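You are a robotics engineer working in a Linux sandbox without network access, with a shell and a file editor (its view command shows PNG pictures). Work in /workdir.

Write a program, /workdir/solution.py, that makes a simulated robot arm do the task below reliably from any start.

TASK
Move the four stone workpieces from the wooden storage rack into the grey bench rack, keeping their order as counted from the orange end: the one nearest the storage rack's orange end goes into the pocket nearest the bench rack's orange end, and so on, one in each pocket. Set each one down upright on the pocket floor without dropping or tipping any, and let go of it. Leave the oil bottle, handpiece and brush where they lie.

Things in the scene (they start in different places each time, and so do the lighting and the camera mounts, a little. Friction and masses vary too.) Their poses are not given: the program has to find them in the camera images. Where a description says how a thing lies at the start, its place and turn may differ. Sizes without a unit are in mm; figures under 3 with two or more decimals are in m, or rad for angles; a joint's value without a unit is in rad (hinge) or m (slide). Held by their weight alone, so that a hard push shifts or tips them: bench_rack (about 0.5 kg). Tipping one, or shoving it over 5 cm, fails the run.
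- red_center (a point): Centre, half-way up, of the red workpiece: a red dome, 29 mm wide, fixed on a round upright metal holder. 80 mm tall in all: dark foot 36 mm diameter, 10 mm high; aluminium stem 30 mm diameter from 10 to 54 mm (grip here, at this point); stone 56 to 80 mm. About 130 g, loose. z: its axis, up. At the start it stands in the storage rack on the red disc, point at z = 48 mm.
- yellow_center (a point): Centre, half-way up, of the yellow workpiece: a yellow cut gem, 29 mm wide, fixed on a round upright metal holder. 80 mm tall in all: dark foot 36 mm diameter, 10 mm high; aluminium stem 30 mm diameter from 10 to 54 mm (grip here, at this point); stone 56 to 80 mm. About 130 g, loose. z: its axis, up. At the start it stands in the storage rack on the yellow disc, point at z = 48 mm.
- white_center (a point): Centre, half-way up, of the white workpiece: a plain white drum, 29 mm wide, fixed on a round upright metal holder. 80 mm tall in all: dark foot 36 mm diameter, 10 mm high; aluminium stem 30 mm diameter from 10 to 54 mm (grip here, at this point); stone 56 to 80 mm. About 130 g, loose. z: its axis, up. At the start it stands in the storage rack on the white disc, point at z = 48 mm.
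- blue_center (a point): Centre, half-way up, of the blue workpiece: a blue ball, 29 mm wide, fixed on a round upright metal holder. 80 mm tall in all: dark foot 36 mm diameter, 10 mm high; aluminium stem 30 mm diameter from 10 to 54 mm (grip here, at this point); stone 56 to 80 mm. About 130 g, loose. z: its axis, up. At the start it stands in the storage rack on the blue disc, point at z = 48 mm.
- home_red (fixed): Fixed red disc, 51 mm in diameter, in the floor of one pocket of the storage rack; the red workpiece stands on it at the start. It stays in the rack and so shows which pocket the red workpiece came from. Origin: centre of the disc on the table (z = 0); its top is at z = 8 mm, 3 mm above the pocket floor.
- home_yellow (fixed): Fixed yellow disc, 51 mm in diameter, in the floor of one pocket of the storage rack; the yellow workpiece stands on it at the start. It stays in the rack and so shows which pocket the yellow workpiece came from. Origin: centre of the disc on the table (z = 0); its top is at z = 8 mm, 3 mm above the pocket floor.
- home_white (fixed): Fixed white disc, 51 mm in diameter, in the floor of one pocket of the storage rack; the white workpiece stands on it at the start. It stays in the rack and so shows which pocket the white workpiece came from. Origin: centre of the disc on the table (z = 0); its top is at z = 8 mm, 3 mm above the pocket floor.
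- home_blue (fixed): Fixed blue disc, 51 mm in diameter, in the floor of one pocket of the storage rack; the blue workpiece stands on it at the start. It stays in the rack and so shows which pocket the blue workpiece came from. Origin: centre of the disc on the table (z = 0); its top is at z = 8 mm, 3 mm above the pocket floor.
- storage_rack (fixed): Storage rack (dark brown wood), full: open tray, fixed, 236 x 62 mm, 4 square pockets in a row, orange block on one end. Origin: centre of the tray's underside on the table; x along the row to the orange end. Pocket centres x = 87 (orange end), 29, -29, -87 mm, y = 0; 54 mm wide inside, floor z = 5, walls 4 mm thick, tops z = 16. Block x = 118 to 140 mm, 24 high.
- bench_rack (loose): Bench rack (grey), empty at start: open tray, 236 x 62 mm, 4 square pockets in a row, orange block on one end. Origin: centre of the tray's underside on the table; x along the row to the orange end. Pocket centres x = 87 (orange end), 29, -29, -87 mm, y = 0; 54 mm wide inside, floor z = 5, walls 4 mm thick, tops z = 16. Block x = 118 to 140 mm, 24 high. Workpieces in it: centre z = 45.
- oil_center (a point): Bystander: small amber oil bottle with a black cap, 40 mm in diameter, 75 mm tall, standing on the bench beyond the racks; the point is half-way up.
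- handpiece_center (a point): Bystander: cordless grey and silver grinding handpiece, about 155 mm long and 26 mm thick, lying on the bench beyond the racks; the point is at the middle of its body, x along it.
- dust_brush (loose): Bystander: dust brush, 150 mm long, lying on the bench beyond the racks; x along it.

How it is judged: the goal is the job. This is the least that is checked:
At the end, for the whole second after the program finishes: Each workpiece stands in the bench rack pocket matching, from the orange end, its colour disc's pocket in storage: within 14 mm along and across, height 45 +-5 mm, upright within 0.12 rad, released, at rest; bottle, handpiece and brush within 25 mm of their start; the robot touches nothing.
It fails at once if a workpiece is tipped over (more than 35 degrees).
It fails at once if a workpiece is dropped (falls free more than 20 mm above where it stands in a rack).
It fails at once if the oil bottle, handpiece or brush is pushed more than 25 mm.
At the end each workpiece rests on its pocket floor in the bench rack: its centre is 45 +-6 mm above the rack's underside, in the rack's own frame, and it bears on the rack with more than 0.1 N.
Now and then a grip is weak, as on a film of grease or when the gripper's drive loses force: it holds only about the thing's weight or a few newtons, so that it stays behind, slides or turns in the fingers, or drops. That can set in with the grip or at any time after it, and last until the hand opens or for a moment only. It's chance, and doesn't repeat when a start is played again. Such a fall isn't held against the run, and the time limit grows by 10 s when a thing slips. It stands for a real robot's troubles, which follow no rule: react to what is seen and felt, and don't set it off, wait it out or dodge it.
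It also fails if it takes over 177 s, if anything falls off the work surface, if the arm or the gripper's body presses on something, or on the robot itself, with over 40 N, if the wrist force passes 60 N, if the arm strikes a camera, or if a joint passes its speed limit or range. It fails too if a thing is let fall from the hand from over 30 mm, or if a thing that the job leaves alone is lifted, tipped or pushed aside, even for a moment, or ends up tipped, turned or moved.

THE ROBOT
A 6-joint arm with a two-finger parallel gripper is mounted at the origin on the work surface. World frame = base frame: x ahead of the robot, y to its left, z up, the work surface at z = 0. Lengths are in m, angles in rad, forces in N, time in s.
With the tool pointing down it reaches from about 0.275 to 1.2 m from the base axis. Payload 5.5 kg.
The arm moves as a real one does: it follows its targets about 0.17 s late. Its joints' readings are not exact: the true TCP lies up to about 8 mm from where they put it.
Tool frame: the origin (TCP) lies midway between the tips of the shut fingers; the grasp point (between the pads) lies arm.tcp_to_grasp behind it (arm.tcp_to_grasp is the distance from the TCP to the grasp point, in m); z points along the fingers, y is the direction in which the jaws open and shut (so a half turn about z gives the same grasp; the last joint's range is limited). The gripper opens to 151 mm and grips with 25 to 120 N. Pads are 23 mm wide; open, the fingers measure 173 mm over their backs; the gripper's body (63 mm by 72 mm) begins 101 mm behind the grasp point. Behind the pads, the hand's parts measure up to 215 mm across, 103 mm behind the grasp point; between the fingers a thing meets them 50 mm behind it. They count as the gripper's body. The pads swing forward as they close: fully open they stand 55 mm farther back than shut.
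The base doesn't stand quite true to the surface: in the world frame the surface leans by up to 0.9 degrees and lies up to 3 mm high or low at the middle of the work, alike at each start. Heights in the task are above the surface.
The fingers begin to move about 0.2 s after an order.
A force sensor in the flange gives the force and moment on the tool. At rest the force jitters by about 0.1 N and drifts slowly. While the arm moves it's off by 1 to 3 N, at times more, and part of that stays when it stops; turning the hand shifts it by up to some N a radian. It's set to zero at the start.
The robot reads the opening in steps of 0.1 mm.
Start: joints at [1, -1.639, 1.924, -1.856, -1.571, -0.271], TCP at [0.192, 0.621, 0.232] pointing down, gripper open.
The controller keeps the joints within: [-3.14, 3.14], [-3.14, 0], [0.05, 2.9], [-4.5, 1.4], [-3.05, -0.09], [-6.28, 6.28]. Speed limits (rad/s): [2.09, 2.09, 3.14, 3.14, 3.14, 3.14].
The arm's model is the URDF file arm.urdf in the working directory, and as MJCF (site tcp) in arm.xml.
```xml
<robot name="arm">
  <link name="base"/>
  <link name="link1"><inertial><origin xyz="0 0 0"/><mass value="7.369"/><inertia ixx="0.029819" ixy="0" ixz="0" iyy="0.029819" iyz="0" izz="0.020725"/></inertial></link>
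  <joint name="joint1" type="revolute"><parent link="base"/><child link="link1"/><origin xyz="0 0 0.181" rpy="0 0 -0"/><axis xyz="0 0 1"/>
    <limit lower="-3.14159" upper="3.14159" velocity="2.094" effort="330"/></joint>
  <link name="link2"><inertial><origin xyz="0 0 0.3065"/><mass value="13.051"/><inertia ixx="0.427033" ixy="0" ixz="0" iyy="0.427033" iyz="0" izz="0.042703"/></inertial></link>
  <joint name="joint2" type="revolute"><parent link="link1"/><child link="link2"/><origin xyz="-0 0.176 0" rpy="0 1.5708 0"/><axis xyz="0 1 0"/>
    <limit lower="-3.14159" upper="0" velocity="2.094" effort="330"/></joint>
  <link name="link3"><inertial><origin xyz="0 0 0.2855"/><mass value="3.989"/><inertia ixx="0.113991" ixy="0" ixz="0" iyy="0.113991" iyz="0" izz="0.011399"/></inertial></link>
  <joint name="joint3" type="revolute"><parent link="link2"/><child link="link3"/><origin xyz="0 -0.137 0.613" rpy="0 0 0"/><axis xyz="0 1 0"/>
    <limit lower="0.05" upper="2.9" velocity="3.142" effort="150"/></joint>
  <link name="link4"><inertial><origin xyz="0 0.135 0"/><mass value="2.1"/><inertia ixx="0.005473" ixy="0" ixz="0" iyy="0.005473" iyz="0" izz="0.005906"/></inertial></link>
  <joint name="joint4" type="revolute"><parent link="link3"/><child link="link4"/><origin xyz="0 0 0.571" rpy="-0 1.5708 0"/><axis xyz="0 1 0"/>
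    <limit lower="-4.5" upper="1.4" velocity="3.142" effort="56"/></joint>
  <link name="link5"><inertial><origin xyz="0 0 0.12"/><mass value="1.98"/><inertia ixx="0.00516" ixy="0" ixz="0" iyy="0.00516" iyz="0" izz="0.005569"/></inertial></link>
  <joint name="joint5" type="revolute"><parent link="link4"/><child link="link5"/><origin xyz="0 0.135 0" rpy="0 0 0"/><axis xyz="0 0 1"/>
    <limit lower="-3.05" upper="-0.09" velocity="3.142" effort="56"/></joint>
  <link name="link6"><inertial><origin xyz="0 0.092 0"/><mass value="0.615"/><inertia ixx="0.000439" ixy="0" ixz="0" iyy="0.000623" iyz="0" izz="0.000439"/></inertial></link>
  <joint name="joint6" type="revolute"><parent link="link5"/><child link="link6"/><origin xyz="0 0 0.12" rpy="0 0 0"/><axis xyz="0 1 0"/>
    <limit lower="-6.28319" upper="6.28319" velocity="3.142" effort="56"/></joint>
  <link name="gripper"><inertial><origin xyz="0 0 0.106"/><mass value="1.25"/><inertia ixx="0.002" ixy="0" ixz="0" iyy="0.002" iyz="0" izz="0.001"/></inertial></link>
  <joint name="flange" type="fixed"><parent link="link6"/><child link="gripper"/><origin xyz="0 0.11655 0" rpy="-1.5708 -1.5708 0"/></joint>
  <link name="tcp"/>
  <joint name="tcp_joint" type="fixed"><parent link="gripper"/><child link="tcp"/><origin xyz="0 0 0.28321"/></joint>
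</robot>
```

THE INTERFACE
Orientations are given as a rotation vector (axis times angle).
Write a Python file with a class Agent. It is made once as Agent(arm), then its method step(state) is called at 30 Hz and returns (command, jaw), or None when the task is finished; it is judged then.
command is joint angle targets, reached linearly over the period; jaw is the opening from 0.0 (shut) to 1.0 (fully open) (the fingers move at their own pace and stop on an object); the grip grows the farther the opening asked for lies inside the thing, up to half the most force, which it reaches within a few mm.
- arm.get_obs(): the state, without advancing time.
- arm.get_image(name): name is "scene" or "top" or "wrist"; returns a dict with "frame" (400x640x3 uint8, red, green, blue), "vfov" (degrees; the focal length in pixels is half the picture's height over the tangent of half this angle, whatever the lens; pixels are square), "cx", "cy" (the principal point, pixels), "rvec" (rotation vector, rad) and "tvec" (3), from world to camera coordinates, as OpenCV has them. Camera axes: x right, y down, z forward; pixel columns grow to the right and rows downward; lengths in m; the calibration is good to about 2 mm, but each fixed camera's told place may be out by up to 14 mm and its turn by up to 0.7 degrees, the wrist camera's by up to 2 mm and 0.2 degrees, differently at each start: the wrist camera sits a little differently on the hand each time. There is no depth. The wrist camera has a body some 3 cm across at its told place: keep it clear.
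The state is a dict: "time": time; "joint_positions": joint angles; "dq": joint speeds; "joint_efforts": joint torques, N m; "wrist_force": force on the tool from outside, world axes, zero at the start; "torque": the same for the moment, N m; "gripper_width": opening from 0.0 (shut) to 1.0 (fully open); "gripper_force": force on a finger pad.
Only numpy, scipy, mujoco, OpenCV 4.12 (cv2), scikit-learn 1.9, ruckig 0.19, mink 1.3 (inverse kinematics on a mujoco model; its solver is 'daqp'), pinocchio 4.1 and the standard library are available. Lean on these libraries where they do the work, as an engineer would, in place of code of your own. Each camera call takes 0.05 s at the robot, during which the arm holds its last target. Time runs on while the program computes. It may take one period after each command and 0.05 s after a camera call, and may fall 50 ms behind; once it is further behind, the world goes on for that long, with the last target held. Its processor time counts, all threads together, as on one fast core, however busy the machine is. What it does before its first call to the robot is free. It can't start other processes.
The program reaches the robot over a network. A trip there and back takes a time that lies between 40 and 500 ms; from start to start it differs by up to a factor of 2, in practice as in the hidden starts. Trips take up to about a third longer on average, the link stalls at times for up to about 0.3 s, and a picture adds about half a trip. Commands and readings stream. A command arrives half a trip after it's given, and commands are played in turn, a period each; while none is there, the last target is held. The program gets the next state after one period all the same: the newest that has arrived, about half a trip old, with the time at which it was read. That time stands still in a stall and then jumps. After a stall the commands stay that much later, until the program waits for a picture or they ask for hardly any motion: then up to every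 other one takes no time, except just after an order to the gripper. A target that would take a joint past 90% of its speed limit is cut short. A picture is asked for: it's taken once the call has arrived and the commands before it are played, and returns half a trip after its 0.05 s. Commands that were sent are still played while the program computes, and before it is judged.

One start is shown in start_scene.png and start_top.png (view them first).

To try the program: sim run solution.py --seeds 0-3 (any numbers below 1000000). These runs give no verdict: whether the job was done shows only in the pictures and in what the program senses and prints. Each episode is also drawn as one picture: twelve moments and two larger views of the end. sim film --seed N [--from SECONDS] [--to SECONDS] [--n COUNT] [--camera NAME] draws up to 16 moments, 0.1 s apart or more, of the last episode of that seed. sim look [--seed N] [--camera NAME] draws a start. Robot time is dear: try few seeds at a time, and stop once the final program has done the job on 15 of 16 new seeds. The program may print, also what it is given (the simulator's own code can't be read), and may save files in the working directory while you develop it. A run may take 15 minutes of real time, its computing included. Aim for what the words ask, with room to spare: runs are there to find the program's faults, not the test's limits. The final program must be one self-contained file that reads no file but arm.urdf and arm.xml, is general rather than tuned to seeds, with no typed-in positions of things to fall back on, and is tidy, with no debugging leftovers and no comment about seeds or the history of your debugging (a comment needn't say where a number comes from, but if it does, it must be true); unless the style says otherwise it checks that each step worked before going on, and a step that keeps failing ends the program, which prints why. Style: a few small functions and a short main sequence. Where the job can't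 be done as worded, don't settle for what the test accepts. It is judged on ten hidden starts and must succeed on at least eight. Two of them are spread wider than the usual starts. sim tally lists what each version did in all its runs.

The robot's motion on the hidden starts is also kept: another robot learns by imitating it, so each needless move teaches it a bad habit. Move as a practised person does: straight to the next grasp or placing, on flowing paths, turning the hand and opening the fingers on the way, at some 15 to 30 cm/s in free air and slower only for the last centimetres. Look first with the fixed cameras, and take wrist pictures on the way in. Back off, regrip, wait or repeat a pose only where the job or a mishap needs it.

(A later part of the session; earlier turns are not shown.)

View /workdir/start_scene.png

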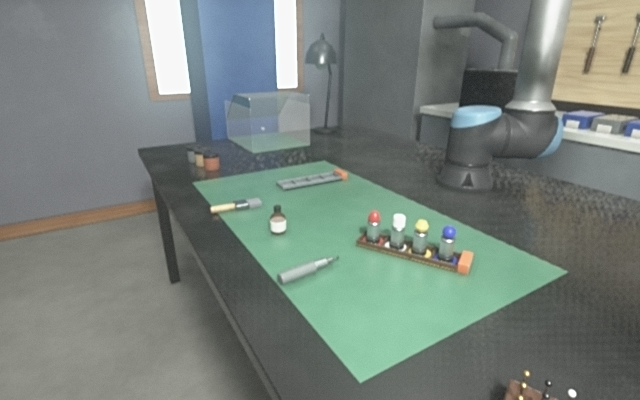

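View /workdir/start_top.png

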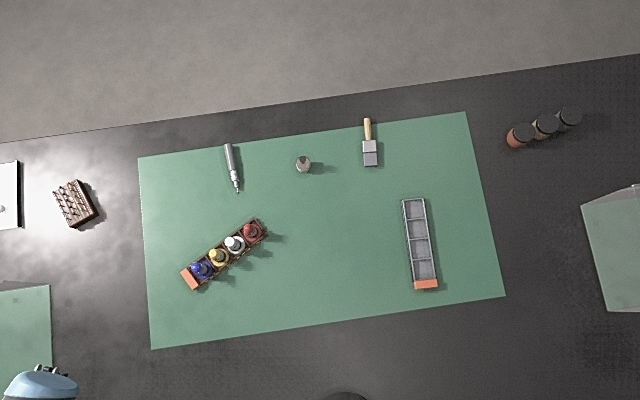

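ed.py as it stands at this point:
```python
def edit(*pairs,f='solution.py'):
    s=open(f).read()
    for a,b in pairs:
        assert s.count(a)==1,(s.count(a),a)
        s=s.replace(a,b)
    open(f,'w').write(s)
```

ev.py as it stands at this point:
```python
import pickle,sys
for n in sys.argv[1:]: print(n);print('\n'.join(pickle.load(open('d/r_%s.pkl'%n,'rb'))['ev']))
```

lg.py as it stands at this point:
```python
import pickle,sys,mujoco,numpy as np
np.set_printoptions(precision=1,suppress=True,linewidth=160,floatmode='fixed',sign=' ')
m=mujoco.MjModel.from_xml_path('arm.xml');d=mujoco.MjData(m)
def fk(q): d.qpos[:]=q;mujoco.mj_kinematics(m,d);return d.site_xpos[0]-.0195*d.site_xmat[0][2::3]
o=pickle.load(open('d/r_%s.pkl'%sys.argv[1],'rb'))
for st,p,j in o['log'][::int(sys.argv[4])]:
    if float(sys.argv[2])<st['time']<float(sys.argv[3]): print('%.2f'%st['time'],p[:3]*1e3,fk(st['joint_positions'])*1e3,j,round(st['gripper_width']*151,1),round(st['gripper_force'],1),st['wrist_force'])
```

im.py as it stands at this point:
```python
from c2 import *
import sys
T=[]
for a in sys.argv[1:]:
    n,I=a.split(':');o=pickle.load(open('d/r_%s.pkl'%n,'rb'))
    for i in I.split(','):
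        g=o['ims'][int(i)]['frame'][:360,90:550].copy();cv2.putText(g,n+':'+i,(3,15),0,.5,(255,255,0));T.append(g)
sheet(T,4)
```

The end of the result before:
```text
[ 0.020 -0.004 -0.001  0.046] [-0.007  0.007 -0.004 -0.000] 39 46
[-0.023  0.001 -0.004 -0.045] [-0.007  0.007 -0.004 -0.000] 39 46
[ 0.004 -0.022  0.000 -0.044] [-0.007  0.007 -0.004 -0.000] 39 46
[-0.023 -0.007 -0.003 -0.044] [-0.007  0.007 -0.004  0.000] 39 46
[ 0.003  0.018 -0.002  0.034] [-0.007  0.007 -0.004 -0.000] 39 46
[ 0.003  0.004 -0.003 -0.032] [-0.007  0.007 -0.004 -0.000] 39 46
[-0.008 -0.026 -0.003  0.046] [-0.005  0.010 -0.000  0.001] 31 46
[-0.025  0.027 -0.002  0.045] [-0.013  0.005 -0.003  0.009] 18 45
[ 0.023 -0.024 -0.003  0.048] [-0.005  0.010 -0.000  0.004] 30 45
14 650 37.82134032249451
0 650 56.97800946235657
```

```bash
cd /workdir; wc solution.py; awk 'length>100{print FILENAME": "FNR}' solution.py; sed -n '1,75p' solution.py; sed -n '/- robot$/,$p' solution.py
```

```text
  826  4781 39639 solution.py
"""Move four workpieces from the storage rack to the bench rack, keeping their order.

The top camera finds the racks roughly, the wrist camera fits models of racks and workpieces,
and the pocket floor is found by touch. A workpiece that slips away is searched for, picked up
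as it stands or lies, and set upright.

Poses are arrays, in m and rad:
    rack   x, y, z, yaw
    piece  centre x, y, z, then its axis as a vector from foot to stone
    hand   grasp point x, y, z, yaw, pitch about the jaw axis (0: pointing down)
"""
from collections import deque
from itertools import product

import cv2
import mink
import mujoco
import numpy as np
from numpy import linspace, pi
from numpy.linalg import norm
from scipy.ndimage import gaussian_filter1d
from scipy.optimize import linear_sum_assignment
from scipy.spatial import cKDTree
from scipy.spatial.transform import Rotation
from sklearn.cluster import DBSCAN

POCKETS = (0.087, 0.029, -0.029, -0.087)        # along a rack, from its orange end
DISC_Z, WALL_Z, BLOCK_Z, BLOCK_X = 0.008, 0.016, 0.024, 0.129
STORAGE_Z, BENCH_Z = 0.048, 0.045               # centre of a piece standing in each rack
STEM = 0.030                                    # diameter
UP = np.array([0.0, 0.0, 1.0])

# Outlines of a piece's parts: (height above its centre, radius), in mm.
FOOT = [(-39, 18), (-31, 18)]
STONES = {"red": [(16, 14.5), (22, 14), (30, 11.7), (36, 7.5), (40, 1)],
          "yellow": [(16, 8), (27, 14), (40, 8)],
          "white": [(16, 14.3), (37, 14.3), (40, 12.5)],
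          "blue": [(16, 7), (21, 12.5), (27.5, 14.5), (34, 12.5), (38, 8), (40, 2)]}
# Colours: ranges of OpenCV's hue, saturation and value.
HSV = {"red": [((0, 90, 70), (4, 255, 255)), ((170, 90, 70), (180, 255, 255))],
       "yellow": [((19, 60, 90), (36, 255, 255))],
       "white": [((0, 0, 150), (180, 40, 255))],
       "blue": [((106, 90, 60), (134, 255, 255))],
       "orange": [((4, 50, 125), (24, 255, 255)), ((4, 18, 185), (30, 255, 255))],
       "mat": [((45, 18, 30), (95, 255, 255))]}

PERIOD = 1 / 30
FAST, VERTICAL, SLOW, CREEP = 0.28, 0.2, 0.08, 0.003    # m/s
TURN_RATES = np.array([1.3, 0.7])               # yaw, pitch; rad/s
WIDE, OPEN, NARROW = 0.151, 0.054, 0.044        # openings: to look, to grasp, in tight places
SQUEEZE = 0.0289    # about 15 N on a stem, so that it slides before the wrist is overloaded
PAD_SWING = 0.0015                              # how far back the pads stand on a stem
CARRY_Z, LOOK_Z, SURVEY_Z = 0.14, 0.16, 0.2     # grasp point above the table
HOVER = 0.055                                   # last look, above the set-down
OPEN_ROWS, LOADED_ROWS = 300, 180               # wrist picture rows that the hand leaves clear
TOUCH = 3.5                                     # N
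RACK_MATCH, PIECE_MATCH = 15, 0.55              # least match to believe a fit
KNOWN_MATCH = 0.43                              # the same for a piece that ought to be there
MAX_PITCH = 1.15
SHALLOWEST = 0.021                              # most that a grasp may be raised and still hold
TRIES = 4

# Doubt about a piece's pose: upright on its disc, in a pocket but perhaps leaning on a wall,
# held as it was gripped, held but perhaps slid or swung, and fallen.
UPRIGHT = [0.003, 0.003, 0, 0, 0, 0]
LEANING = [0.004, 0.004, 0, 0.1, 0.1, 0]
UNMOVED = [0.0008, 0.0008, 0.0008, 0.02, 0.02, 0]
HELD = [0.0015, 0.0015, 0.02, 0.1, 0.1, 0]
LOOSE = [0.004, 0.004, 0.007, 0.15, 0.15, 0.15]


class Failure(Exception):
    """A step that cannot be made to work."""


# ---------------------------------------------------------------- robot

class Robot:
    """Arm, gripper and senses. Its motions are generators that yield one command a period."""

    def __init__(self, arm):
        self.ik = mink.Configuration(mujoco.MjModel.from_xml_path("arm.xml"))
        self.fk = mink.Configuration(self.ik.model)
        self.task = mink.FrameTask("tcp", "site", position_cost=1.0, orientation_cost=1.0)
        self.arm, self.state, self.opening = arm, arm.get_obs(), WIDE
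        self.lift_forces = deque(maxlen=30)
        self.grip_states = []       # those of the latest grip in which the pads felt something
        self.tip = arm.tcp_to_grasp + PAD_SWING
        self.ik.update(self.state["joint_positions"])
        origin, axes = self.hand_at(self.state)
        self.pose = np.array([*origin, np.arctan2(axes[1, 0], axes[0, 0]), 0])
        view = self.look()
        self.mount = view.rotation @ (origin - view.eye), view.rotation @ axes

    def sense(self, state):
        self.state = state
        self.lift_forces.append(state["wrist_force"][2])
        if self.gripping():
            self.grip_states.append(state)

    def touching(self):
        """Whether the upward force on the hand has risen above its drifting level."""
        return self.lift_forces[-1] > np.median(self.lift_forces) + TOUCH

    def hand_at(self, state):
        """Grasp point and tool axes by the joint readings of a state."""
        self.fk.update(state["joint_positions"])
        tcp = self.fk.get_transform_frame_to_world("tcp", "site").as_matrix()
        return tcp[:3, 3] - self.tip * tcp[:3, 2], tcp[:3, :3]

    def look(self, rows=None):
        return View(self.arm.get_image("wrist"), rows)

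    def hand_in(self, view):
        """Grasp point and tool axes at the moment of a wrist picture."""
        return view.eye + view.rotation.T @ self.mount[0], view.rotation.T @ self.mount[1]

    def width(self):
        return self.state["gripper_width"] * WIDE

    def gripping(self):
        return self.state["gripper_force"] > 0.2

    def empty(self):
        return self.opening == SQUEEZE and not self.gripping()

    def slid(self):
        """Whether the pad force has fallen, as it does when a stem slides towards the tips."""
        forces = [state["gripper_force"] for state in self.grip_states]
        return min(forces[-10:]) < 0.95 * np.median(forces[:12])

    def command(self, pose):
        self.pose, axes = pose, axes_of(pose)
        self.task.set_target(mink.SE3.from_rotation_and_translation(
            mink.SO3.from_matrix(axes), pose[:3] + self.tip * axes[:, 2]))
        for _ in range(2):
            self.ik.integrate_inplace(mink.solve_ik(self.ik, [self.task], 1.0, "daqp", 1e-6), 1.0)
        return self.ik.q.copy(), self.opening / WIDE

    def move(self, legs, until=lambda: False):
        """Follow legs of (pose, speed). Brakes early and gives True once until() holds."""
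        step = np.zeros(5)
        for pose in trajectory(self.pose, legs):
            if until():
                while norm(step) > 0.0004:
                    step *= 0.7
                    yield self.command(self.pose + step)
                return True
            step = pose - self.pose
            yield self.command(pose)
        return False

    def lower(self, pose, above, below):
        """Go down to a pose, creeping from so far above to so far below it. True on touch."""
        legs = [(raised(pose, above + 0.02), VERTICAL), (raised(pose, above), SLOW),
                (raised(pose, -below), CREEP)]
        stopped = yield from self.move(legs, lambda: self.touching() or self.empty())
        if stopped:
            overshoot = self.hand_at(self.state)[0][2] - self.pose[2]
            yield self.command(raised(self.pose, min(overshoot, 0.004)))
        return stopped

    def wait_for(self, done, what):
        """Hold still until the fingers have done what they were told."""
        for _ in range(round(3 / PERIOD)):
            if done():
                return
            yield self.command(self.pose)
        raise Failure(f"the gripper does not {what}")

    def closed(self):
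        """Whether the jaws have come to a stop: on a stem, on nothing, or on something else."""
        stop = STEM if self.gripping() else SQUEEZE
        return self.width() < stop + 0.0003 or self.state["gripper_force"] > 10


# ---------------------------------------------------------------- the job

class Agent:
    def __init__(self, arm):
        cv2.setNumThreads(1)
        self.robot = Robot(arm)
        self.script = self.run()
        self.unsure = set()         # pieces that a mishap may have moved
        self.going_back = None      # a piece being put back in storage to make room
        self.bench_match = 0        # of the first wrist picture of the bench rack
        self.floor_error = None     # felt less seen height of the last pocket floor

    def step(self, state):
        self.robot.sense(state)
        try:
            return next(self.script, None)
        except Failure as why:
            print(f"Stopped: {why}.")
            return None

    def run(self):
        to_do = yield from self.survey()
        for _ in range(TRIES):
            for k in to_do:
                yield from self.transfer(k)
            to_do = yield from self.inspect()
            if not to_do:
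                print("All four workpieces stand in the bench rack.")
                return
        raise Failure("the workpieces are not all seen in their pockets")

    def transfer(self, k):
        """Bring piece k, counted from the orange end, into pocket k of the bench rack."""
        for _ in range(TRIES):
            if k in self.unsure:
                yield from self.search(k)
                yield from self.make_room(k)
            if is_at(self.pieces[k], self.goal(k)):
                return
            if (yield from self.pick(k)) and (yield from self.set_down(k)):
                yield from self.release(k)
                return
            print(f"The {self.colours[k]} workpiece is not in the hand; looking for it.")
            if self.robot.grip_states:
                self.pieces[k][:2] = self.robot.hand_at(self.robot.grip_states[-1])[0][:2]
            self.unsure.add(k)
        raise Failure(f"the {self.colours[k]} workpiece keeps escaping the grip")

    def survey(self):
        """Find the racks, looking closer on the way to the first piece. Gives the work order."""
        robot, top = self.robot, View(balanced(self.robot.arm.get_image("top")))
        rough, self.bench, self.colours = find_racks(top)
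        self.clutter = find_clutter(top, (rough, self.bench))
        self.storage_yaw = nearest_turn(rough[3], robot.pose[3], pi)
        self.bench_yaw = nearest_turn(self.bench[3], self.storage_yaw, pi)
        # Filling the bench rack towards the wrist camera keeps its empty pockets in view.
        order = [3, 2, 1, 0] if np.cos(self.bench_yaw - self.bench[3]) > 0 else [0, 1, 2, 3]
        first = standing(rough, order[0], SURVEY_Z)
        yield from robot.move([(np.array([*first[:3], self.storage_yaw, 0]), FAST)])
        self.see_storage(robot.look(), rough)
        self.table = self.storage[2]
        self.bench[:3] += self.storage[:3] - rough[:3]
        self.clutter += self.storage[:3] - rough[:3]
        return order

    def pick(self, k):
        """Grip a piece and note how it sits in the hand. False if the jaws miss it."""
        robot, piece = self.robot, self.pieces[k]
        self.as_planned = is_at(piece, self.home(k))
        robot.opening = OPEN if self.as_planned else NARROW
        if self.as_planned:
            hand = np.array([*piece[:3], self.storage_yaw, 0])
            yield from robot.move(self.way_to(raised(hand, 0.012)) + [(hand, SLOW)])
        else:
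            hand, lack = self.best_grasp(k)
            if lack > SHALLOWEST:
                raise Failure(f"there is no room for the fingers by the {self.colours[k]} piece")
            yield from robot.move(self.way_to(raised(hand, HOVER)))
            if (yield from robot.lower(hand, 0.012, 0)):
                yield from robot.move([(raised(robot.pose, 0.005), SLOW)])
        robot.opening, robot.grip_states = SQUEEZE, []
        yield robot.command(robot.pose)
        if self.as_planned:
            view = robot.look()
            for i, other in enumerate(self.pieces):
                if is_at(other, self.home(i)) and (other - piece)[:3] @ axes_of(hand)[:, 0] >= 0:
                    self.see_standing(view, i, self.home(i))
        self.held = in_hand(self.pieces[k], robot.pose[:3], axes_of(robot.pose))
        yield from robot.wait_for(robot.closed, "close")
        return robot.gripping() and robot.width() < STEM + 0.01

    def set_down(self, k):
        """Carry the held piece over and lower it onto its pocket floor. False if it is lost."""
        robot = self.robot
        for _ in range(TRIES):
            way = self.way_to(raised(self.place_pose(k), HOVER), carried=k)
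            if not (yield from robot.move(way, robot.empty)) and (yield from self.seat(k)):
                return True
            if robot.empty():
                return False
        raise Failure(f"the {self.colours[k]} workpiece does not reach its pocket floor")

    def seat(self, k):
        """From above the pocket: look, line up and lower. True once the piece is on the floor."""
        robot, view = self.robot, self.robot.look()
        self.see_bench(View(view.image, LOADED_ROWS if abs(robot.pose[4]) < 0.3 else OPEN_ROWS))
        unseen = self.see_held(view, k) is None
        yield robot.command(robot.pose)         # brings readings as new as the picture
        hand = self.place_pose(k)
        height = robot.pose[2] - hand[2]
        if robot.empty() or norm((hand - robot.pose)[3:]) > 0.2 or height < 0.02:
            return False
        self.as_planned &= not (unseen or robot.slid())
        margin = 0.008 if not self.as_planned else 0.005 if self.floor_error is None else 0.002
        touched = yield from robot.lower(hand, height - 0.02 if unseen else margin, 0.008)
        if robot.empty():
            return False
        early = robot.pose[2] - hand[2]
        if touched and abs(early) < 0.006:
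            if self.as_planned and not robot.slid():
                self.floor_error = (self.floor_error or 0) + early
            return True
        piece = self.see_held(robot.look(), k)
        return piece is not None and is_at(piece, self.goal(k))

    def release(self, k):
        self.robot.opening = OPEN if self.as_planned else NARROW
        yield from self.robot.wait_for(lambda: self.robot.width() > STEM + 0.007, "open")
        self.pieces[k] = self.goal(k)

    def inspect(self):
        """Withdraw to where the whole bench rack is in view. Gives the pieces not seen in it."""
        robot = self.robot
        above = np.array([*self.bench[:2], self.table + LOOK_Z, self.bench_yaw, 0])
        yield from robot.move(self.way_to(above))
        view = robot.look()
        self.unsure = {k for k in range(4)
                       if not self.see_standing(view, k, self.goal(k), least=KNOWN_MATCH)}
        return sorted(self.unsure)

    def search(self, k):
        """Find a piece again: first from above where it was last, then from higher up."""
        robot, last = self.robot, self.pieces[k]
        yaw = self.storage_yaw if is_at(last, self.home(k)) else robot.pose[3]
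        robot.opening = OPEN
        for offset in ([0, 0, LOOK_Z], [0.08, 0, 0.25], [0.25, 0, 0.25], [-0.2, 0, 0.25]):
            view = yield from self.look_down(last, yaw, offset)
            if (self.see_standing(view, k, self.home(k))
                    or self.see_standing(view, k, standing(self.bench, k, BENCH_Z), LEANING)):
                return
            robot.opening, self.unsure = WIDE, set(range(4))
            if (yield from self.close_in(view, k)):
                return
        raise Failure(f"the {self.colours[k]} workpiece is nowhere to be seen")

    def close_in(self, view, k):
        """Fix a stray piece's pose from two viewpoints above it; anew while it still rolls."""
        colour, disc = self.colours[k], standing(self.storage, k, DISC_Z)[:3]
        piece, match = find_piece(view, colour, disc, self.tall(k))
        views = []
        for side in (0.04, -0.04) * TRIES:
            if match < PIECE_MATCH:
                break
            view = yield from self.look_down(piece, self.robot.pose[3], [-0.04, side, CARRY_Z])
            piece, match = find_piece(view, colour, disc, self.tall(k))
            views = views[-1:] + [(view, match)]
            self.pieces[k], _ = fit_piece([v for v, _ in views], colour, piece, LOOSE)
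            agree = [piece_match(v, colour, self.pieces[k][None])[0] > max(alone - 0.1, PIECE_MATCH)
                     for v, alone in views]
            if sum(agree) == 2:
                return True
        return False

    def look_down(self, piece, yaw, offset):
        """Take a wrist picture from an offset (ahead, aside, above the table) to a piece."""
        spot = on_rack(np.array([*piece[:2], self.table, yaw]), offset)[0]
        spot[:2] = unit(spot[:2]) * np.clip(norm(spot[:2]), 0.35, 1.0)
        yield from self.robot.move(self.way_to(np.array([*spot, yaw, 0])))
        return self.robot.look(OPEN_ROWS)

    def make_room(self, k):
        """Move to the other rack any standing piece that keeps the fingers from a fallen one."""
        gaps = [norm((other - self.pieces[k])[:2]) for other in self.pieces]
        for i in np.argsort(gaps):
            if (gaps[i] < 0.09 and upright(self.pieces[i]) and not upright(self.pieces[k])
                    and self.best_grasp(k)[1] > SHALLOWEST):
                self.going_back = i if is_at(self.pieces[i], self.goal(i)) else None
                yield from self.transfer(i)
                self.going_back = None
                yield from self.search(k)

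    def see_standing(self, view, k, at, doubt=UPRIGHT, least=PIECE_MATCH):
        """Whether a piece is seen upright in the pocket with the given middle; notes where."""
        piece, match = fit_piece([view], self.colours[k], at, doubt)
        seen = match > least and is_at(piece, at)
        if seen:
            self.pieces[k] = piece
        return seen

    def see_storage(self, view, rough):
        """Correct the storage rack's pose and note where the pieces stand on their discs."""
        rough = align_stones(view, rough, self.colours)
        self.storage, match = fit_rack(View(view.image, OPEN_ROWS), rough, 0.01, 0.005)
        self.pieces = [self.home(k) for k in range(4)]
        seen = [self.see_standing(view, k, self.home(k), least=KNOWN_MATCH) for k in range(4)]
        if match < RACK_MATCH or not any(seen):
            raise Failure("the wrist camera does not show the storage rack")

    def see_bench(self, view):
        """Correct the bench rack's pose; its height only by the first picture, which shows most."""
        doubts = (0.01, 0) if self.bench_match else (0.024, 0.005)
        bench, match = fit_rack(view, self.bench, *doubts)
        if match > max(RACK_MATCH, 0.65 * self.bench_match):
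            self.bench, self.bench_match = bench, self.bench_match or match
        elif not self.bench_match:
            raise Failure("the wrist camera does not show the bench rack")

    def see_held(self, view, k):
        """Note whether the held piece has slid or turned. Gives its pose, or None if unseen."""
        origin, axes = self.robot.hand_in(view)
        expected = np.append(origin + axes @ self.held[:3], axes @ self.held[3:])
        guesses = [expected - [0, 0, slid, 0, 0, 0] for slid in (0, 0.03)]
        piece, match = max((fit_piece([view], self.colours[k], guess, HELD) for guess in guesses),
                           key=lambda fit: fit[1])
        if match < KNOWN_MATCH:
            return None
        _, unmoved = fit_piece([view], self.colours[k], expected, UNMOVED)
        if match < unmoved + 0.06:
            return expected
        self.held, self.as_planned = in_hand(piece, origin, axes), False
        return piece

    def home(self, k):
        return standing(self.storage, k, STORAGE_Z)

    def goal(self, k):
        return self.home(k) if k == self.going_back else standing(self.bench, k, BENCH_Z)

    def tops(self, k):
        """Top points of everything on the table but piece k."""
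        rack = np.vstack([rectangle(x, 0.029, 0.029, WALL_Z) for x in POCKETS]
                         + [rectangle(BLOCK_X, 0.009, 0.029, BLOCK_Z)])
        cap = unit(grid([-1, 0, 1], [-1, 0, 1], [0])) * 0.014 + 0.015 * UP
        others = [p[:3] + h * p[3:] + cap for i, p in enumerate(self.pieces) if i != k
                  for h in (-0.026, 0, 0.026)]
        return np.vstack([self.clutter, on_rack(self.storage, rack), on_rack(self.bench, rack),
                          *others])

    def tall(self, k):
        tops = self.tops(k)
        return tops[tops[:, 2] > self.table + 0.06]

    def place_pose(self, k):
        hand, cost = placing(self.held, self.goal(k), self.bench_yaw, self.tops(k), self.table)
        if cost >= 1:
            raise Failure(f"the {self.colours[k]} workpiece has turned too far in the fingers")
        return raised(hand, self.floor_error or 0)

    def best_grasp(self, k):
        """The grasp of a stray piece with most room to pick it up and to set it down.

        Gives the hand pose, and how far things in the way have forced it up."""
        piece, tops, yaw = self.pieces[k], self.tops(k), self.robot.pose[3]
        options = []
        for hand in grasps(piece, yaw):
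            lack = lack_of_room([hand], tops, self.table)[0]
            held = in_hand(piece, hand[:3], axes_of(hand))
            place, cost = placing(held, self.goal(k), self.bench_yaw, tops, self.table)
            cost += lack + 0.0005 * abs(hand[3] - yaw) + 0.01 * (hand[4] ** 2 + place[4] ** 2)
            options.append((cost, raised(hand, lack), lack))
        cost, hand, lack = min(options, key=lambda option: option[0], default=(1, None, 0))
        if cost >= 1:
            raise Failure(f"the {self.colours[k]} workpiece lies where it cannot be stood up")
        return hand, lack

    def overhead(self, hand):
        return raised(hand, max(self.table + CARRY_Z - hand[2], 0))

    def way_to(self, hand, carried=None):
        """Legs up, over and down to a pose; the hand travels and turns pointing down."""
        here = self.robot.pose
        if norm((hand - here)[:2]) < 0.008 and norm((hand - here)[3:]) < 0.2:
            return [(hand, VERTICAL)]
        up, over = self.overhead(here), self.overhead(hand)
        start, end = np.append(up[:4], 0), np.append(over[:4], 0)
        vias = [] if carried is None else detour(start, end, self.tall(carried))
        return [(up, VERTICAL), *((p, FAST) for p in (start, *vias, end, over)), (hand, VERTICAL)]
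```

```bash
cd /workdir; python - <<'E'
from ed import edit
edit(('else margin, 0.008)','else margin, 0.0065)'),
('''        return piece is not None and is_at(piece, self.goal(k))''','''        floor = self.goal(k) + [0, 0, self.floor_error or 0, 0, 0, 0]
        return piece is not None and is_at(piece, floor)'''),
('''        self.unsure = set()   ''','''        self.storage = self.bench = self.table = self.clutter = None
        self.storage_yaw = self.bench_yaw = None    # of the hand, jaws across the row
        self.colours = self.pieces = None           # counted from the orange end
        self.held = None            # pose of the gripped piece in the tool frame
        self.as_planned = True      # it was taken from its disc and has not moved in the fingers
        self.unsure = set()   '''),
('''class Agent:
''','''class Agent:
    """The job, as a script that step() advances by one command at a time."""

'''),
('''        """Go down to a pose, creeping from so far above to so far below it. True on touch."""''','''        """Go down to a pose, creeping from above to below it. True if touch or loss stops it."""'''))
E
(cat solution.py hook.py; cat <<'E'
_B=Agent
class Agent(_B):
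    cnt=0;w=None
    def seat(s,k):
        if k not in s.hit:
            s.hit.add(k);s.w=[(s.n+1,s.n+5,.0302),(s.n+8,s.n+12,.0302),(s.n+3,s.n+6,.0302),(s.n+1,s.n+999,.02988)][s.cnt];s.cnt+=1;print('inject',s.colours[k],s.robot.state['time'])
        r=yield from super().seat(k);s.w=None;print(' seat',r,s.robot.state['time']);return r
    def step(s,st):
        r=super().step(st)
        if r and s.w and s.w[0]<=s.n<s.w[1]: r=(r[0],s.w[2]/WIDE)
        return r
E
) > inject.py; sim run inject.py --seeds 32-33
```

```text
seed 32: ran (26.32 s, 0.68 s of it while the program computed)
  peaks (forces smoothed over 0.04 s; joint_speed as a share of its limit): {'wrist_N': 37.05, 'joint_speed': 0.51}
  printed:
    inject yellow 7.8917
     seat True 9.275
    9.3 set_down yellow True planned=False fe=None pose=[500.4, 90.6, 64.3, 1075.8, 0.0]
    inject blue 14.85
     seat False 16.1083
     seat False 18.85
     seat False 21.6583
     seat False 24.575
    Stopped: the blue workpiece does not reach its pocket floor.
    d/r_396171.pkl
seed 33: ran (31.32 s, 0.7 s of it while the program computed)
  peaks (forces smoothed over 0.04 s; joint_speed as a share of its limit): {'wrist_N': 34.22, 'joint_speed': 0.47}
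  printed:
    inject white 9.7167
     seat True 11.075
    11.1 set_down white True planned=False fe=None pose=[341.9, 199.1, 56.5, 274.3, 0.0]
    inject blue 19.1
     seat False 20.525
     seat False 23.4167
     seat False 26.35
     seat False 29.3
    Stopped: the blue workpiece does not reach its pocket floor.
    d/r_241907.pkl
seed 32 drawn, picture: /workdir/pics/film_48_32.png
seed 33 drawn, picture: /workdir/pics/film_48_33.png
2 run
```

```bash
cd /workdir; python ev.py 396171 | tail -n +8 | head -34; python lg.py 396171 15.6 19.5 4;  python im.py 396171:4,5,7,8 241907:7,8,9,10
```

View /workdir/m.png

```text
7.9 im4 fit_rack ([-2.3, -2.5, -0.5, 3.2], 48)
7.9 im4 fit_piece ('yellow', 'H', [0.0, -0.6, -0.5, -0.7, 13.4, -0.1], 0.86)
7.9 im4 fit_piece ('yellow', 'H', [-0.1, -0.7, 29.0, -1.5, 12.3, -0.1], 0.85)
7.9 im4 fit_piece ('yellow', 'M', [0.2, -0.4, -0.1, -0.9, 12.5, -0.1], 0.85)
9.3 im5 fit_piece ('yellow', 'H', [-0.0, -0.7, -18.0, -39.6, 10.0, -1.0], 0.83)
9.3 im5 fit_piece ('yellow', 'H', [-0.2, -1.0, 11.1, -39.6, 10.2, -1.0], 0.83)
9.3 im5 fit_piece ('yellow', 'M', [3.2, 3.7, -2.6, -2.3, 30.2, -0.5], 0.58)
9.3 set_down yellow True planned=False fe=None pose=[500.4, 90.6, 64.3, 1075.8, 0.0]
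12.3 im6 fit_piece ('blue', 'U', [-0.7, 1.8, -0.0, 0.0, 0.0, -0.0], 0.88)
14.8 im7 fit_rack ([0.4, 0.6, -0.0, 1.4], 49)
14.8 im7 fit_piece ('blue', 'H', [-1.0, -1.3, -2.3, -27.6, 9.5, -0.4], 0.86)
14.8 im7 fit_piece ('blue', 'H', [-1.2, -1.5, 27.0, -28.1, 8.6, -0.4], 0.85)
14.8 im7 fit_piece ('blue', 'M', [-0.2, -0.1, 0.1, 8.7, -10.7, -0.1], 0.86)
16.1 im8 fit_piece ('blue', 'H', [-1.6, -3.9, -3.8, 9.2, 12.7, -0.1], 0.77)
16.1 im8 fit_piece ('blue', 'H', [-1.8, -4.2, 25.7, 5.2, 8.3, -0.0], 0.76)
16.1 im8 fit_piece ('blue', 'M', [-0.8, -2.4, 0.3, 9.5, 18.1, -0.2], 0.72)
17.2 im9 fit_rack ([-0.3, -0.2, 0.0, -0.2], 49)
17.2 im9 fit_piece ('blue', 'H', [-0.5, -2.9, 1.3, 28.6, 43.4, -1.3], 0.75)
17.2 im9 fit_piece ('blue', 'H', [-1.2, -4.1, 28.3, 19.6, 17.9, -0.3], 0.75)
17.2 im9 fit_piece ('blue', 'M', [-0.9, -3.0, 0.6, 15.2, 25.3, -0.4], 0.7)
18.9 im10 fit_piece ('blue', 'H', [-2.0, -4.4, -4.0, 7.1, 3.4, -0.0], 0.75)
18.9 im10 fit_piece ('blue', 'H', [-2.3, -5.3, 24.1, -3.3, 7.4, -0.0], 0.74)
18.9 im10 fit_piece ('blue', 'M', [-0.9, -2.8, 0.3, 12.5, 11.8, -0.1], 0.69)
19.9 im11 fit_rack ([0.1, -0.2, 0.0, 1.5], 48)
19.9 im11 fit_piece ('blue', 'H', [-0.5, -3.0, 1.9, 27.3, 38.9, -1.1], 0.75)
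19.9 im11 fit_piece ('blue', 'H', [-0.6, -3.7, 30.5, 21.3, 29.9, -0.7], 0.75)
19.9 im11 fit_piece ('blue', 'M', [-0.9, -3.1, 0.7, 17.9, 29.9, -0.6], 0.69)
21.7 im12 fit_piece ('blue', 'H', [-1.5, -3.4, -7.6, -2.4, 5.1, -0.0], 0.78)
21.7 im12 fit_piece ('blue', 'H', [-1.7, -3.6, 21.6, -4.1, 0.9, -0.0], 0.78)
21.7 im12 fit_piece ('blue', 'M', [-0.0, -1.3, -0.4, -0.2, 18.2, -0.2], 0.74)
22.9 im13 fit_rack ([-0.2, -0.3, 0.0, -2.4], 47)
22.9 im13 fit_piece ('blue', 'H', [-1.6, -3.8, -8.4, 3.5, -2.1, -0.0], 0.8)
22.9 im13 fit_piece ('blue', 'H', [-1.6, -3.7, 21.9, 11.2, 8.3, -0.1], 0.79)
22.9 im13 fit_piece ('blue', 'M', [-0.1, -1.6, -0.2, 8.6, 20.2, -0.2], 0.75)
15.63 [ 527.9  141.6   81.4] [ 527.5  141.2  104.6] 0.0289 29.3 14.3 [-0.8 -0.0 -1.6]
15.76 [ 528.0  141.8   66.6] [ 527.6  141.3  102.8] 0.0289 29.3 14.3 [-0.5 -0.3 -0.8]
15.91 [ 528.0  141.8   58.0] [ 527.9  141.4   93.6] 0.0289 29.3 14.3 [-1.1  0.2 -0.1]
16.03 [ 528.0  141.8   54.8] [ 528.0  141.6   80.6] 0.0289 30.2 0.0 [ 0.1 -0.3 -0.0]
16.53 [ 528.0  141.8   58.8] [ 529.4  141.9   59.1] 0.0289 29.1 14.0 [  1.2   1.2  10.9]
16.66 [ 528.0  141.8   63.6] [ 529.1  141.8   59.2] 0.0289 29.1 13.7 [ 1.5  0.2  8.1]
16.78 [ 528.0  141.8   79.3] [ 528.9  141.8   59.2] 0.0289 29.1 13.6 [ 1.0 -0.2  6.3]
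16.92 [ 528.0  141.8   96.9] [ 528.0  141.8   59.7] 0.0289 29.1 12.7 [-0.6  0.2 -2.5]
17.06 [ 528.0  141.8  104.1] [ 527.6  141.8   65.9] 0.0289 29.1 12.7 [-0.3 -0.2 -3.3]
17.19 [ 528.0  141.8  104.9] [ 527.8  141.8   79.8] 0.0289 29.1 12.7 [-0.6 -0.3 -2.0]
17.78 [ 528.0  141.8  103.3] [ 527.9  141.8  104.7] 0.0289 29.1 12.7 [-1.0 -0.4 -1.9]
17.92 [ 527.9  141.8   94.0] [ 527.9  141.8  104.7] 0.0289 29.1 12.7 [-0.9 -0.3 -2.1]
18.06 [ 527.8  141.7   78.3] [ 527.9  141.8  104.4] 0.0289 29.1 12.7 [-0.9 -0.2 -1.3]
18.17 [ 527.7  141.7   65.8] [ 528.0  141.8  102.1] 0.0289 29.1 12.7 [-0.2  0.2 -0.8]
18.28 [ 527.7  141.7   59.4] [ 528.0  141.7   94.6] 0.0289 29.1 12.7 [-0.6 -0.2 -1.0]
18.45 [ 527.7  141.7   57.4] [ 527.8  141.7   78.1] 0.0289 29.1 12.7 [-0.3 -0.1 -1.8]
18.59 [ 527.7  141.7   57.0] [ 527.5  141.7   66.5] 0.0289 29.1 12.7 [ 0.2 -0.2 -1.5]
18.73 [ 527.7  141.7   56.6] [ 527.4  141.7   60.5] 0.0289 29.1 12.7 [-0.4 -0.3 -1.5]
18.85 [ 527.7  141.7   59.2] [ 528.4  141.6   59.0] 0.0289 29.1 15.1 [-5.5 -0.2 23.1]
19.37 [ 527.7  141.7   62.1] [ 528.3  141.6   59.3] 0.0289 29.1 13.2 [ 0.3  0.0  3.4]
```

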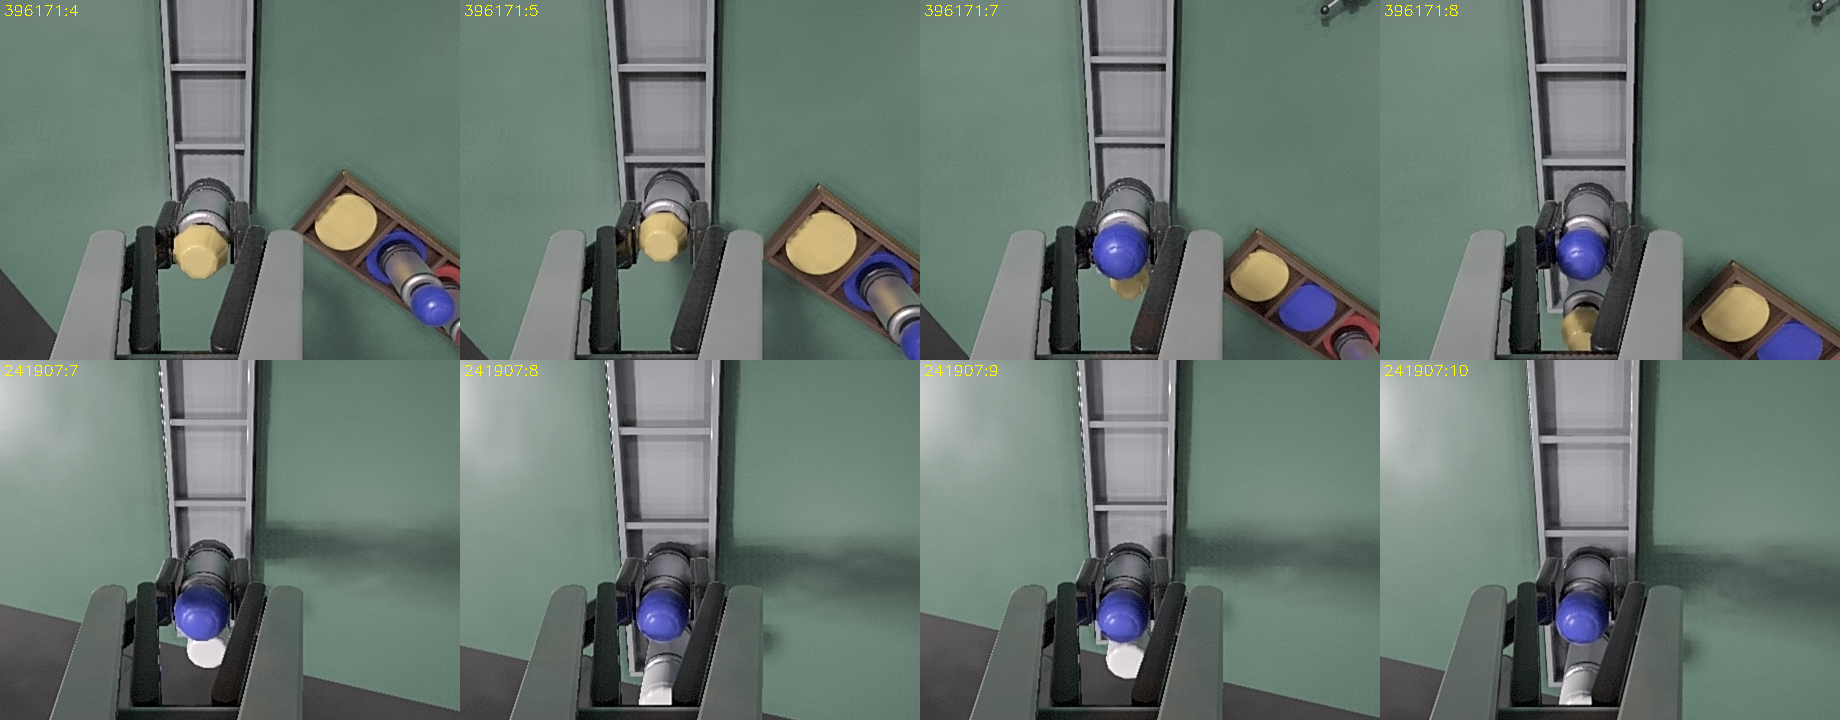

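```bash
cd /workdir; tail -n 11 inject.py > late.py; python - <<'E'
from ed import edit
s=open('solution.py').read()
def between(a,b): return s[s.index(a):s.index(b)]
edit((between('        touched = yield from robot.lower(hand, height','    def release'),'''        stopped = yield from robot.lower(hand, height - 0.02 if unseen else margin, PAST)
        if robot.empty():
            return False
        early = robot.hand_at(robot.state)[0][2] - hand[2]
        if not robot.touching() or abs(early) > 0.006:
            return (yield from self.confirm_seated(k, stopped))
        if self.as_planned and not robot.slid():
            self.floor_error = (self.floor_error or 0) + early
        return True

    def confirm_seated(self, k, stopped_early):
        """When the floor was not felt where expected: look, and feel for it if stopped short.

        A grip too weak to pass on the floor's push lets the piece slide up instead."""
        robot, goal = self.robot, self.goal(k)
        piece = self.see_held(robot.look(), k)
        if piece is None or norm((piece - goal)[:2]) > 0.007 or not upright(piece):
            return False
        if stopped_early:
            rest = min(self.place_pose(k)[2] - robot.pose[2], 0) - PAST
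            yield from robot.move([(raised(robot.pose, rest), CREEP)], robot.touching)
        return not robot.empty()

'''),
('''OPEN_ROWS, LOADED''','''PAST = 0.0065                                   # how far below the seen floor to feel for it
OPEN_ROWS, LOADED'''))
E
head -2 late.py; cat solution.py hook.py > inject.py; echo '_B=Agent' >> inject.py; sed -n '/^class/,$p' late.py >> inject.py; sim run inject.py --seeds 32-33
```

```text
_B=Agent
class Agent(_B):
seed 32: ran (38.31 s, 0.59 s of it while the program computed)
  peaks (forces smoothed over 0.04 s; joint_speed as a share of its limit): {'wrist_N': 32.3, 'joint_speed': 0.53}
  printed:
    inject yellow 7.8417
     seat True 9.625
    9.6 set_down yellow True planned=False fe=None pose=[500.4, 90.5, 64.6, 1075.8, 0.0]
    inject blue 14.9833
     seat True 16.3
    inject red 22.3417
     seat True 23.7333
    23.7 set_down red True planned=False fe=None pose=[555.3, 193.1, 62.6, 1075.8, 0.0]
    inject white 30.5583
     seat True 34.6583
    All four workpieces stand in the bench rack.
    d/r_694483.pkl
seed 33: ran (45.33 s, 0.62 s of it while the program computed)
  peaks (forces smoothed over 0.04 s; joint_speed as a share of its limit): {'wrist_N': 37.32, 'joint_speed': 0.48}
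  printed:
    inject white 9.6583
     seat True 11.5083
    11.5 set_down white True planned=False fe=None pose=[341.8, 199.0, 58.1, 274.3, 0.0]
    inject blue 19.075
     seat True 20.525
    inject red 28.8333
     seat True 30.9333
    inject yellow 39.425
     seat True 41.5167
    All four workpieces stand in the bench rack.
    d/r_486669.pkl
seed 32 drawn, picture: /workdir/pics/film_50_32.png
seed 33 drawn, picture: /workdir/pics/film_50_33.png
2 run
```

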